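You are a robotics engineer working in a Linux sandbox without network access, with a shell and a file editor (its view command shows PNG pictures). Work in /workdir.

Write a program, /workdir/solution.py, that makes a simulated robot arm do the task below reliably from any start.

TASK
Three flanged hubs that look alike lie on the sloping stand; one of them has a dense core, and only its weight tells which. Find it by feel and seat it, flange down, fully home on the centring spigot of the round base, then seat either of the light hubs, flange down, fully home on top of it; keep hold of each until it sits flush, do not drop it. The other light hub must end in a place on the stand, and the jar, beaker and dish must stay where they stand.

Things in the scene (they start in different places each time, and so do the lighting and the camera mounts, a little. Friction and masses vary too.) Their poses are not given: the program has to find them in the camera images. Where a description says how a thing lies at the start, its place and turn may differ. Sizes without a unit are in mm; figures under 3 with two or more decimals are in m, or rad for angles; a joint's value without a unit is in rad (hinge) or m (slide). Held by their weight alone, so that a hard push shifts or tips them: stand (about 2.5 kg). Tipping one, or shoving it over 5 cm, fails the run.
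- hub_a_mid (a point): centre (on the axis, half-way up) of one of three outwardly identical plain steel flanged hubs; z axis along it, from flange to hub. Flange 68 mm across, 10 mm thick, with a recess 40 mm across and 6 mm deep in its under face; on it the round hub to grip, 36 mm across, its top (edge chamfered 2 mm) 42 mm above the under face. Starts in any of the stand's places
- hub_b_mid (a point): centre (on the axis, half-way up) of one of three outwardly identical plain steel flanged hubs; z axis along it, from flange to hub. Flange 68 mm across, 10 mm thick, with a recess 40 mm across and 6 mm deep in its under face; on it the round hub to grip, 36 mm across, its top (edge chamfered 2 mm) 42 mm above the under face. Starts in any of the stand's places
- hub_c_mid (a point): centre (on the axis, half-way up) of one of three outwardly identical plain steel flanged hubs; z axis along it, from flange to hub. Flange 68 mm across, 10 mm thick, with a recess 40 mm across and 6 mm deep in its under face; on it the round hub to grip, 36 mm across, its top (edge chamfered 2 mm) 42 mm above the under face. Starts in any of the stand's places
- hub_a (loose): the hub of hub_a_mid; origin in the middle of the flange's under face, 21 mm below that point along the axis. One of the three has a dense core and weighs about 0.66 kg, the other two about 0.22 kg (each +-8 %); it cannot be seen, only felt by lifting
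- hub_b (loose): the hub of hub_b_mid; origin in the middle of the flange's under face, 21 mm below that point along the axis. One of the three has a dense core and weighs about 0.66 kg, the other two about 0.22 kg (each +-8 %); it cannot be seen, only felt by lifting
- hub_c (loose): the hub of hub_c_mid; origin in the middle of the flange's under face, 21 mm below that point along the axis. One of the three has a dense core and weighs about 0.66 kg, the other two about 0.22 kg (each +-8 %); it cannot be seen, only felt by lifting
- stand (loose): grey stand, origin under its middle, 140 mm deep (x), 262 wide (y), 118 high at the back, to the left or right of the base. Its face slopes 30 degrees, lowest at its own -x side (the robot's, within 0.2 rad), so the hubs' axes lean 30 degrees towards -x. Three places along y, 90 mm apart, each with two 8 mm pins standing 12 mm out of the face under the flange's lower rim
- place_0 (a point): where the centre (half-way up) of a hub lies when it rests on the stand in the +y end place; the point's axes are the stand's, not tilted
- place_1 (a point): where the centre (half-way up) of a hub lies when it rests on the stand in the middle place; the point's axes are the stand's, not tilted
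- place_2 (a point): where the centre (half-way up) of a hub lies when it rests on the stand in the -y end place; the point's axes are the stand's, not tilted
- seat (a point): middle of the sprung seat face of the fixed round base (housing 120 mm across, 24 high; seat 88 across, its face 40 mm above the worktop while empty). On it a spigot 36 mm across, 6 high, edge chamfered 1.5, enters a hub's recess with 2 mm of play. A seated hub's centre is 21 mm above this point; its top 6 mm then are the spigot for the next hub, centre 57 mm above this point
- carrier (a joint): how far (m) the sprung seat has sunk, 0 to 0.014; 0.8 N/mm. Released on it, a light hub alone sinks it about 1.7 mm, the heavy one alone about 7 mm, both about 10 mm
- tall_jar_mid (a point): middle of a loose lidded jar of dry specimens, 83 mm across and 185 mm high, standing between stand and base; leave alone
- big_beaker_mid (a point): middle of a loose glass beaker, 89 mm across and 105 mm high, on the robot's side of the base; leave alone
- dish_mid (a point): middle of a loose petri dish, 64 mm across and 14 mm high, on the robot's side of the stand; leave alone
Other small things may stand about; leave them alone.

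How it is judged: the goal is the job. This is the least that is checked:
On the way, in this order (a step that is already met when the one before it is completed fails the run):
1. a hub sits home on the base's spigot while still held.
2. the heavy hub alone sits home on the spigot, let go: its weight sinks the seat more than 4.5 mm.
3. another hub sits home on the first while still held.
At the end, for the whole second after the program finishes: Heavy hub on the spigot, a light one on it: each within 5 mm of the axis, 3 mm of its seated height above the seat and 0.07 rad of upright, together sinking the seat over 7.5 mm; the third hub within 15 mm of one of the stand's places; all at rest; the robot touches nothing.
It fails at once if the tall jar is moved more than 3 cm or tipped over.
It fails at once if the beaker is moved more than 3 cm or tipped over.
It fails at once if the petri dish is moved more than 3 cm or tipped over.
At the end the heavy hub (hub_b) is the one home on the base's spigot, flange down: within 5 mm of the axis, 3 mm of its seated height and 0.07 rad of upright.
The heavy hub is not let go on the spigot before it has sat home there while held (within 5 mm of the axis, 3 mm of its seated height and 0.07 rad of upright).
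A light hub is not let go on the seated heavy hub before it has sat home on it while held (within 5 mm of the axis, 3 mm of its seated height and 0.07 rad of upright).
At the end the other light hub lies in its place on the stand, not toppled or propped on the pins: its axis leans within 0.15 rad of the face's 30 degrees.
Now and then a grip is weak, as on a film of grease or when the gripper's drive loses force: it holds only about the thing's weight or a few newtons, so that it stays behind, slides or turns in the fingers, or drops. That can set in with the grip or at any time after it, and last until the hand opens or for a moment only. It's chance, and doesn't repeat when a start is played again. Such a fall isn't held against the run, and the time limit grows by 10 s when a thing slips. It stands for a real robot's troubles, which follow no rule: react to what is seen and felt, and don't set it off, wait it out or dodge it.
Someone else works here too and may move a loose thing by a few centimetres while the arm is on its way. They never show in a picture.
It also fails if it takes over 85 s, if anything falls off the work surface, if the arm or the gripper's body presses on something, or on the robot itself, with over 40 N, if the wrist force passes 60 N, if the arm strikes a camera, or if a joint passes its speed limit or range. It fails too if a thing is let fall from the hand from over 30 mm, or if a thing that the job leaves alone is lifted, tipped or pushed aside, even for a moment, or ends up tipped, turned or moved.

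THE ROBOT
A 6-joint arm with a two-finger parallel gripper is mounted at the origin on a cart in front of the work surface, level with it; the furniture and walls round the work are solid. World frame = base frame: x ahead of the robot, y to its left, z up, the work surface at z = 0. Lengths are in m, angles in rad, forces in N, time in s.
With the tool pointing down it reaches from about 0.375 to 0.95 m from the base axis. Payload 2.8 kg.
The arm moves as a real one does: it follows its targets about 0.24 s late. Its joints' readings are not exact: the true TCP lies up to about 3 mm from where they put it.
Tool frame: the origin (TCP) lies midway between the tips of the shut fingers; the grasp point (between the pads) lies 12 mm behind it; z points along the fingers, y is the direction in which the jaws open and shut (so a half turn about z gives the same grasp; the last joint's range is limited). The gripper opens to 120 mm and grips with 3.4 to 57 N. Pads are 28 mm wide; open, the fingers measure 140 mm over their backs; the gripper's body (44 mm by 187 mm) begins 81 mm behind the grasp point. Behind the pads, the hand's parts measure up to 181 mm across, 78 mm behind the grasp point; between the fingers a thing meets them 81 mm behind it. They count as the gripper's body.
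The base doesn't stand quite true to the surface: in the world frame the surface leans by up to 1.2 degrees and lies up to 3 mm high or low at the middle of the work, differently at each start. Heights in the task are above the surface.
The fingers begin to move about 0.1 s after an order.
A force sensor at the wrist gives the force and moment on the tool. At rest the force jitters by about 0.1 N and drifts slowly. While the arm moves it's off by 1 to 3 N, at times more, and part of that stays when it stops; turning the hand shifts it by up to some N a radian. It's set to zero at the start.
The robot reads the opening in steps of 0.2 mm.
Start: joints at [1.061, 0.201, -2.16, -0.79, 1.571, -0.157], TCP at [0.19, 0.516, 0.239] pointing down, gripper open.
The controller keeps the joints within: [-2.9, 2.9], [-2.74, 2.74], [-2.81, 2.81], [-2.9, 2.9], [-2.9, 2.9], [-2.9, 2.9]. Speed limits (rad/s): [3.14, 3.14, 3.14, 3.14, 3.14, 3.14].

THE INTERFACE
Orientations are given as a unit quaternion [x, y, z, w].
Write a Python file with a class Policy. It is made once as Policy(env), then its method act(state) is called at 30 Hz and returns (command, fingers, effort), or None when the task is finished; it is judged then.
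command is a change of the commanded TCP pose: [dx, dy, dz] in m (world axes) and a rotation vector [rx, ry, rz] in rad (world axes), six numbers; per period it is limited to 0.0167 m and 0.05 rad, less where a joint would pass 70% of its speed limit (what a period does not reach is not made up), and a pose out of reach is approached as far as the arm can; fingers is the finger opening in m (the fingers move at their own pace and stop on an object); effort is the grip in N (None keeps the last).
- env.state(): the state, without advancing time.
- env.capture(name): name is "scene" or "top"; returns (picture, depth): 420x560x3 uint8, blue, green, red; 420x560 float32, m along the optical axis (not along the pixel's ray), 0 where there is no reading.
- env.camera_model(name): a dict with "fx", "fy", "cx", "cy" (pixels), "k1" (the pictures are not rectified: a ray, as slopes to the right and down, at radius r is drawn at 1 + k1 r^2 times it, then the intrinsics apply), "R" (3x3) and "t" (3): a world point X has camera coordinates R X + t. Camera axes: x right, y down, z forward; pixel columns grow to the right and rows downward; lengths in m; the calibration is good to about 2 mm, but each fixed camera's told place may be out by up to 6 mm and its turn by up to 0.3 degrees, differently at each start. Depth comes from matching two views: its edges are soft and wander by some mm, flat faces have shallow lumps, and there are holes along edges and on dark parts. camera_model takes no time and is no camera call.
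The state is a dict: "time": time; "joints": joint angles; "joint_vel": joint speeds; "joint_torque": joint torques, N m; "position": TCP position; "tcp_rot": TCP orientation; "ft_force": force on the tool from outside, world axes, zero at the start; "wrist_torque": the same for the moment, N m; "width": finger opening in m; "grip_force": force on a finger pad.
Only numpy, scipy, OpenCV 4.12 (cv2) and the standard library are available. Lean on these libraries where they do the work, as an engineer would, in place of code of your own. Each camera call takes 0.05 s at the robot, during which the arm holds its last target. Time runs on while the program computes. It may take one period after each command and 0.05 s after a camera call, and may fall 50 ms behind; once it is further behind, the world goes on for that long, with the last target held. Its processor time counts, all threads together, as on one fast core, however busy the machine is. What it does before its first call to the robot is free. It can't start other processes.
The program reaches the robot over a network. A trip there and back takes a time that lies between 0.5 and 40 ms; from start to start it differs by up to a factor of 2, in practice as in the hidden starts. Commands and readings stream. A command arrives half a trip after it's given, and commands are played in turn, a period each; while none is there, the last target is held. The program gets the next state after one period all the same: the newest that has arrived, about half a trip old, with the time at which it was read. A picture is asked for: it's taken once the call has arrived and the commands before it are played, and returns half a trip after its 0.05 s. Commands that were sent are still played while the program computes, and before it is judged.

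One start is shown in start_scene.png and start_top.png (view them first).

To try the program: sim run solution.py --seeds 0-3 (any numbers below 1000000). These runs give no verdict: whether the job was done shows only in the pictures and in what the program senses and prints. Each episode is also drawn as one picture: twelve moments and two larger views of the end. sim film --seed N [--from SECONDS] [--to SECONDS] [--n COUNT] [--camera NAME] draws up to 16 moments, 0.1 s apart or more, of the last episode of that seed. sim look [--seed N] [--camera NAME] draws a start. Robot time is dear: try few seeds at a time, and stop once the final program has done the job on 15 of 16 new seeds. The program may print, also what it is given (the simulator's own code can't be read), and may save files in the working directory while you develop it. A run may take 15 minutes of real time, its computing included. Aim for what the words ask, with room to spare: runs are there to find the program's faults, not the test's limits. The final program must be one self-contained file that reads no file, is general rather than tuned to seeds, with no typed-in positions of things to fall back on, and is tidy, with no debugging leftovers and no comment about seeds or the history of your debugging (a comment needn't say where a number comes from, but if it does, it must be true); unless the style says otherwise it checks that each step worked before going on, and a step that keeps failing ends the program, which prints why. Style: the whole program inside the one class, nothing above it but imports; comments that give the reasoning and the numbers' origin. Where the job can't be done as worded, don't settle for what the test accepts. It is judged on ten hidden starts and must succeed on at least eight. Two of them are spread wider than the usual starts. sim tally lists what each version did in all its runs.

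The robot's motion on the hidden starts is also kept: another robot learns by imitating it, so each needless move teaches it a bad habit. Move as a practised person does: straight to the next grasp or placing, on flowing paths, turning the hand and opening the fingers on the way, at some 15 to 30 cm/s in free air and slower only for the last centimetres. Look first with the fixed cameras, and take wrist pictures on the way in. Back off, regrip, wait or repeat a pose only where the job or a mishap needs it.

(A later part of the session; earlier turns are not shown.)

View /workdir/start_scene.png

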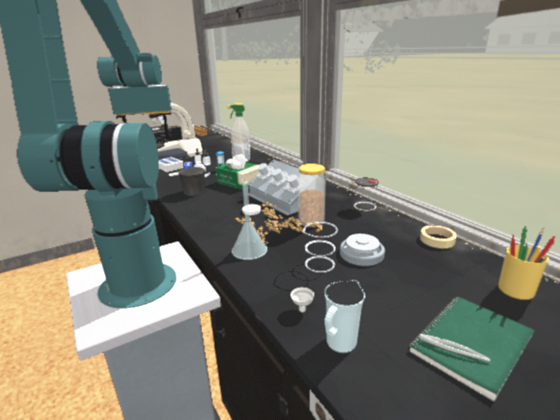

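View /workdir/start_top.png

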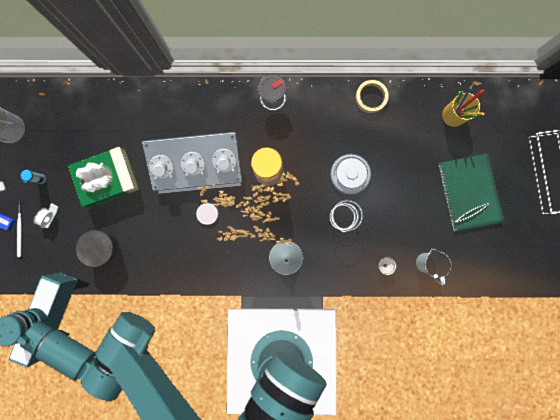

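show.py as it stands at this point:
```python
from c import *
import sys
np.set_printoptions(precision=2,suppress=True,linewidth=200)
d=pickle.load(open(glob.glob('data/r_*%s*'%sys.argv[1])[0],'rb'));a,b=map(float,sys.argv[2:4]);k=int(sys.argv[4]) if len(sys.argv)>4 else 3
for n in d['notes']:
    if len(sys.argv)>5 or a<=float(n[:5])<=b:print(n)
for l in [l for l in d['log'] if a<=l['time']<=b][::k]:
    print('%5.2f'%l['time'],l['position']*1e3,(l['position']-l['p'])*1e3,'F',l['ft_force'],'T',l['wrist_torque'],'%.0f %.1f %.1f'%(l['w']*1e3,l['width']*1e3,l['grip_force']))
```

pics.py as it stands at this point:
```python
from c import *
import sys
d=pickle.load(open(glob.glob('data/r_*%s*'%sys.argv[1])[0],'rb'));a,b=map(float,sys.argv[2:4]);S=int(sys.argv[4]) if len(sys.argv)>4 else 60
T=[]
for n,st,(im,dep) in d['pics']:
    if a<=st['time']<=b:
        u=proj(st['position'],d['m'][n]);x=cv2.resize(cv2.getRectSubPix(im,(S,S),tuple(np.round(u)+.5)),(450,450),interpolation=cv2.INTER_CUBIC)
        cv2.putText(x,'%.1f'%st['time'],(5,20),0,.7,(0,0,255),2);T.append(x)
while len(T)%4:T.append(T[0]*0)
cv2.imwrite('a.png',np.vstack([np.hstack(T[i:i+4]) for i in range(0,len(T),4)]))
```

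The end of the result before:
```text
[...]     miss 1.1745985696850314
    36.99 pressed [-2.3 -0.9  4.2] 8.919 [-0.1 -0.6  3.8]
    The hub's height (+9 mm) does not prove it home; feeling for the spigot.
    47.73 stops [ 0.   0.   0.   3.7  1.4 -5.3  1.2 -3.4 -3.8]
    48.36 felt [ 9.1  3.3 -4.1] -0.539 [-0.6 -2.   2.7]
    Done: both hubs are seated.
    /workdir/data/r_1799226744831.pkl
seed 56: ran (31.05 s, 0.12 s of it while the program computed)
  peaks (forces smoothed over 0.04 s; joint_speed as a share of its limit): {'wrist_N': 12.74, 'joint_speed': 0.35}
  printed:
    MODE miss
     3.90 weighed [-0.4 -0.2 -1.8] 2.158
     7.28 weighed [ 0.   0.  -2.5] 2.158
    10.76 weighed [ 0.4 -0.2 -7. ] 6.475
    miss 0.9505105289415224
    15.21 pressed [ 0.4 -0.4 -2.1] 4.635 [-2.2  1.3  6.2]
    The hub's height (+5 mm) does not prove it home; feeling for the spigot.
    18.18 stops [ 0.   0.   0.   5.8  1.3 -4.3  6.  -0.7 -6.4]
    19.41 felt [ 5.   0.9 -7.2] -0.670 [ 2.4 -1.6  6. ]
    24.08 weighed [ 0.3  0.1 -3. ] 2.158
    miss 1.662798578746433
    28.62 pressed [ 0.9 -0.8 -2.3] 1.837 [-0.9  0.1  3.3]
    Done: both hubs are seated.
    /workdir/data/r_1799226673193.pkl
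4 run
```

```bash
cd /workdir; python3 show.py 654781 24.5 29 3 | cut -c1-125; python3 show.py 744831 5 23 1000 1 | cut -c1-170; python3 pics.py 744831 6 17 110
```

View /workdir/a.png

```text
28.72 stops [ 0.   0.   0.  -4.2 -3.4  1.2]
24.52 [519.04 306.24  54.75] [-2.12  2.74 -0.97] F [ 1.06 -2.97 -0.69] T [-0.52 -0.49  0.02] 0 35.0 45.0
24.62 [518.95 306.48  54.67] [-4.24  6.12 -1.03] F [ 0.62 -3.02 -0.78] T [-0.47 -0.43  0.03] 0 35.0 45.0
24.72 [518.97 306.51  54.65] [-5.75  8.51 -1.04] F [ 0.32 -2.8  -0.74] T [-0.52 -0.37  0.02] 0 35.0 45.0
24.82 [519.07 306.27  54.5 ] [-5.99  8.83  0.05] F [-0.94 -1.18 -0.42] T [-0.18  0.06  0.01] 0 35.0 45.0
24.92 [520.16 304.93  54.5 ] [-4.88  7.5   1.97] F [-1.97  2.1  -0.89] T [0.48 0.19 0.06] 0 35.8 5.0
25.02 [522.59 302.09  54.85] [-2.44  4.66  3.07] F [-0.73  0.67 -1.1 ] T [ 0.31 -0.02  0.05] 0 35.8 5.0
25.12 [523.33 300.46  53.49] [-1.68  3.03  2.36] F [-0.75  2.23 -0.59] T [ 0.57 -0.13  0.07] 0 35.8 5.0
25.22 [523.65 299.    51.98] [-1.36  1.57  1.63] F [-1.05  1.92  0.35] T [ 0.53 -0.03  0.05] 0 35.8 5.0
25.32 [523.83 298.64  51.07] [-1.17  1.22  0.71] F [-2.13  1.67  1.89] T [0.53 0.33 0.02] 0 35.8 5.0
25.42 [524.   298.42  50.32] [-1.    1.   -0.04] F [-3.21  1.97  1.96] T [0.57 0.49 0.01] 0 35.8 5.0
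25.52 [524.2  298.17  49.93] [-0.77  0.69 -1.73] F [-3.49  2.03  2.26] T [ 0.57  0.6  -0.  ] 0 35.8 5.0
25.62 [524.41 297.94  49.79] [-0.44  0.27 -4.06] F [-3.62  1.81  2.2 ] T [0.59 0.64 0.01] 0 35.0 45.0
25.72 [524.89 297.1   49.86] [ 0.13 -0.67 -4.47] F [-2.95  0.4   2.04] T [0.41 0.49 0.05] 0 35.0 45.0
25.82 [524.91 297.07  49.88] [ 0.18 -0.72 -4.49] F [-2.77  0.13  1.84] T [0.37 0.45 0.06] 0 35.0 45.0
25.92 [524.9  297.07  50.15] [ 0.21 -0.75 -4.09] F [-2.85  0.44  0.81] T [0.37 0.48 0.05] 0 35.0 45.0
26.02 [524.97 297.11  51.42] [ 0.42 -0.75 -3.09] F [-4.01 -0.06  0.27] T [0.27 0.68 0.06] 0 35.0 45.0
26.12 [525.02 297.09  52.36] [ 0.62 -0.82 -2.14] F [-3.77  0.01 -0.51] T [0.24 0.68 0.06] 0 35.0 45.0
26.22 [525.1  297.07  53.05] [ 0.83 -0.88 -1.48] F [-3.86 -0.22 -0.74] T [0.2  0.69 0.06] 0 35.0 45.0
26.32 [525.22 297.05  53.54] [ 1.07 -0.92 -1.11] F [-3.63 -0.65 -0.92] T [0.16 0.69 0.07] 0 35.0 45.0
26.42 [525.34 297.04  53.88] [ 1.31 -0.94 -0.87] F [-3.87 -0.92 -1.25] T [0.14 0.68 0.07] 0 35.0 45.0
26.52 [525.41 297.04  54.17] [-3.44 -1.84 -0.52] F [-3.71 -0.75 -1.27] T [0.11 0.69 0.07] 0 35.0 45.0
26.62 [525.39 297.03  54.19] [-2.85 -3.73 -0.55] F [-3.26 -0.37 -1.51] T [0.19 0.5  0.06] 0 35.0 45.0
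26.72 [525.48 297.05  53.98] [-0.75 -4.88 -0.6 ] F [-4.08 -1.28 -1.35] T [0.06 0.76 0.08] 0 35.0 45.0
26.82 [526.44 297.17  54.15] [ 1.58 -1.73 -0.52] F [-6.49 -2.81 -0.95] T [-0.33  1.35  0.03] 0 35.0 45.0
26.92 [526.52 297.32  54.18] [ 2.05  1.82 -0.67] F [-5.67 -4.54 -1.13] T [-0.74  1.15  0.07] 0 35.0 45.0
27.02 [526.56 297.38  54.21] [ 2.85  3.08 -0.79] F [-5.67 -4.34 -1.46] T [-0.69  1.11  0.07] 0 35.0 45.0
27.12 [526.53 297.37  54.27] [ 3.63  3.99 -0.74] F [-4.49 -3.89 -1.33] T [-0.6   0.82  0.06] 0 35.0 45.0
27.22 [526.23 297.28  54.66] [ 4.16  4.77 -0.32] F [ 0.35 -1.9  -1.85] T [-0.12 -0.24  0.02] 0 35.0 45.0
27.32 [525.11 296.89  55.25] [3.86 5.26 0.28] F [ 0.62  0.2  -2.37] T [ 0.26 -0.39 -0.01] 0 35.0 45.0
27.42 [523.36 295.6   54.94] [2.94 4.84 0.38] F [ 0.4   0.63 -2.24] T [ 0.45 -0.26 -0.  ] 0 35.0 45.0
27.52 [522.4  294.31  54.9 ] [2.8  4.43 0.45] F [ 1.06  1.84 -2.48] T [ 0.7  -0.49  0.03] 0 35.0 45.0
27.62 [522.23 293.75  55.38] [1.88 1.27 0.82] F [ 3.17  3.22 -2.9 ] T [ 1.11 -0.91  0.08] 0 35.0 45.0
27.72 [522.13 293.28  55.83] [ 0.9  -2.79  1.43] F [ 4.97  5.15 -3.38] T [ 1.45 -1.31  0.11] 0 35.0 45.0
27.82 [522.11 293.23  55.88] [ 1.07 -4.3   1.49] F [ 5.11  5.01 -3.46] T [ 1.44 -1.36  0.11] 0 35.0 45.0
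27.92 [522.12 293.23  55.92] [ 1.41 -5.48  1.59] F [ 4.85  4.96 -3.33] T [ 1.41 -1.32  0.12] 0 35.0 45.0
28.02 [522.12 293.3   55.88] [ 1.76 -6.57  1.61] F [ 3.4   3.49 -3.07] T [ 1.12 -1.01  0.15] 0 35.0 45.0
28.12 [522.14 293.5   55.88] [ 2.12 -7.51  1.46] F [ 2.01  0.06 -3.18] T [ 0.42 -0.68  0.16] 0 35.0 45.0
28.22 [522.12 293.92  55.78] [ 2.45 -8.25  1.18] F [ 2.06 -3.44 -2.67] T [-0.48 -0.61  0.09] 0 35.0 45.0
28.32 [521.91 296.26  56.09] [ 2.59 -7.05  1.38] F [ 1.09 -3.81 -2.89] T [-0.65 -0.58  0.03] 0 35.0 45.0
28.42 [521.4  299.08  56.28] [ 2.42 -5.38  1.18] F [ 0.94 -2.67 -2.35] T [-0.35 -0.38  0.03] 0 35.0 45.0
28.52 [520.34 301.61  55.59] [ 1.69 -4.   -0.08] F [ 0.52 -2.36 -1.02] T [-0.4  -0.41  0.02] 0 35.0 45.0
28.62 [519.78 302.95  55.21] [ 1.48 -3.82 -0.89] F [ 0.71 -2.6  -0.87] T [-0.49 -0.43  0.02] 0 35.0 45.0
28.72 [519.22 304.42  55.2 ] [ 1.05 -2.96 -1.04] F [ 0.72 -2.89 -1.15] T [-0.49 -0.44  0.02] 0 35.0 45.0
28.82 [518.72 305.63  55.18] [-0.74  0.09 -1.06] F [ 0.86 -2.68 -1.3 ] T [-0.49 -0.48  0.02] 0 35.0 45.0
28.92 [518.2  306.74  55.13] [-3.38  4.25 -1.09] F [ 0.56 -2.45 -1.46] T [-0.39 -0.4   0.03] 0 35.0 45.0
 0.00 jar [504.  52.] 0.726
 0.00 survey 0.678 0.643 [{'stand': 72, 'base': 48, 'hand': 52}, {'stand': 63, 'base': 28, 'hand': 56}] [   0.8    1.6   -1.6    2.4   -1.9    1.9   -1.2    0.6    2.6   
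 0.00 beaker [340.9 244.9  -1.4] 53.542
 0.00 plan 93 2.322 30.262 [-0.2 -2.6 -0.9]
 0.00 route 0.331 28.331 0.270
 3.63 jar [512.  52.] 0.677
 3.63 track 0.403 [ -1.  -22.9   0. ] [-0.1  0.  -4.3] {'stand': 46}
 3.63 glance [ 0.3 -0.  -0. ]
 4.56 jar [520.  52.] 0.754
 4.56 track 0.497 [-0.9 -6.9  0. ] [0.5 0.9 0.7] {'stand': 60, 'hand': 33}
 4.56 look {'stand': 49, 'hand': 56} [ -12.2   -6.6    0.1  449.2 -172.6 -107.6  464.9  313.    -0.8   -1.4   -1.1]
 4.56 at grasp [0.6 2.3 1.2] [-0.9 -0.9  1. ]
 5.14 closed [13.6  0.  15.2] [-2.   1.5  0.3] 0.035
 5.47 weighed [-0.1 -0.1 -2.8] 2.158
 6.21 plan 95 1.671 30.854 [-0.4 -2.6 -1.6]
 6.21 route 0.453 28.453 0.170
 7.54 jar [512.  52.] 0.763
 7.54 track 0.380 [-1.2  0.6  0. ] [-0.  -0.1 -1.9] {'stand': 64}
 7.54 glance [-0.  -0.1 -0.1]
 8.47 jar [512.  52.] 0.773
 8.47 track 0.171 [ -9.2 -23.4   0. ] [ -2.5 -22.3   0.8] {'stand': 25, 'hand': 0}
 8.47 look {'stand': 18, 'hand': 41} [ -12.2   -6.7    0.2  446.6 -195.5 -107.8  464.9  312.9   -0.9   -1.5   -1.1]
 8.47 at grasp [ -2.4 -22.8   0.3] [-1.3 -0.   1.5]
 8.47 plan 95 1.358 34.978 [-0.5 -2.6 -1.6]
 8.47 route 0.770 28.770 0.170
 9.89 jar [512.  52.] 0.753
 9.89 track 0.312 [ 9.4 23.5  0. ] [ 2.5 22.7 -1.9] {'stand': 59}
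 9.89 glance [ 2.5 22.7 -0.2]
 9.89 plan 95 1.359 31.003 [-0.4 -2.6 -1.6]
 9.89 route -3.110 24.792 0.170
11.17 jar [512.  52.] 0.739
11.17 track 0.297 [6.9 0.7 0. ] [-0.  -0.1 -0. ] {'stand': 59}
11.17 glance [-0.  -0.1 -0. ]
12.09 jar [512.  44.] 0.777
12.09 track 0.213 [ -1.1 -15.2   0. ] [ 0.  -0.1  1.6] {'stand': 50, 'hand': 1}
12.09 look {'stand': 56, 'hand': 41} [ -12.2   -6.7    0.3  449.  -172.9 -106.7  464.8  312.7   -1.    -1.7   -1.1]
12.09 at grasp [-0.  -0.   0.1] [-1.2  0.2  1.5]
12.68 closed [12.8  0.  16.5] [-1.6  0.4 -0.5] 0.035
13.08 weighed [ 0.2 -0.3 -2.1] 2.158
13.82 plan 0 0.297 44.114 [-0.9 -2.6 -2.3]
13.82 route -0.292 27.708 0.170
15.25 jar [512.  52.] 0.670
15.25 track 0.576 [7.  0.9 0. ] [-0.  -0.2 -3.4] {'stand': 48}
15.25 glance [-0.3 -0.2  0. ]
16.18 jar [512.  52.] 0.740
16.18 track 0.469 [-1.  -6.9  0. ] [-0.   0.1  0.5] {'stand': 50, 'hand': 20}
16.18 look {'stand': 35, 'hand': 46} [ -12.2   -6.4    0.2  449.1 -172.9 -108.9  464.8  312.8   -0.9   -1.6   -0.8]
16.18 at grasp [-0.2 -0.2 -0.5] [-1.5  0.2  1.8]
16.76 closed [-0.1  0.  14.7] [-5.4  2.7  1.9] 0.035
17.16 weighed [-1.3  0.1 -6.1] 6.475
17.16 plan 11 0.314 50.914 [ 0.4 -2.2 -1. ]
17.16 route 6.752 34.752 0.270
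20.82 look {'hand': 43} [ -12.1   -6.3    0.2  449.2 -172.7 -108.5  464.8  312.9   -0.6   -0.5   -0.6]
21.12 hover [ 0.4  1.5 22. ]
22.15 pressed [0.3 1.4 1.8] 9.033 [-0.5  0.1  6.6]
25.98 stops [ 0.   0.   0.  -2.1 -0.3 -1.7  0.7  3.  -3.3]
27.55 felt [-4.6 -3.9 -3.9] 3.299 [2.  4.7 6.5]
27.75 plan 93 2.456 30.646 [-0.2 -2.6 -0.9]
27.75 route 1.145 29.145 0.270
30.42 jar [512.  52.] 0.744
30.42 track 0.443 [ -1.2 -15.3   0. ] [ 0.   0.2 -0. ] {'stand': 43}
30.42 glance [ 0.   0.2 -0. ]
31.34 jar [512.  52.] 0.783
31.34 track 0.428 [6.8 0.5 0. ] [-0.  -0.1 -0.9] {'stand': 59, 'hand': 37}
31.34 look {'stand': 50, 'hand': 56} [ -12.1   -6.4    0.4  449.1 -172.7 -107.6  464.7  312.7   -0.9   -1.6   -1.1]
31.34 at grasp [0.1 1.2 0.7] [-1.2  0.4  1.8]
31.93 closed [14.  -0.  15.4] [-2.6  1.9  0.9] 0.035
32.29 weighed [ 0.2  0.  -1.9] 2.158
32.29 plan 11 0.315 52.126 [ 0.5 -1.9 -0.2]
32.29 route 3.979 31.979 0.270
35.19 hover [ 2.7  1.1 25.5]
36.99 pressed [-2.3 -0.9  4.2] 8.919 [-0.1 -0.6  3.8]
47.73 stops [ 0.   0.   0.   3.7  1.4 -5.3  1.2 -3.4 -3.8]
48.36 felt [ 9.1  3.3 -4.1] -0.539 [-0.6 -2.   2.7]
 5.01 [446.79 -84.86  98.68] [-0.44 -1.81 -1.48] F [-0.69 -0.91  0.86] T [ 0.24  0.14 -0.01] 0 44.7 0.0
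```

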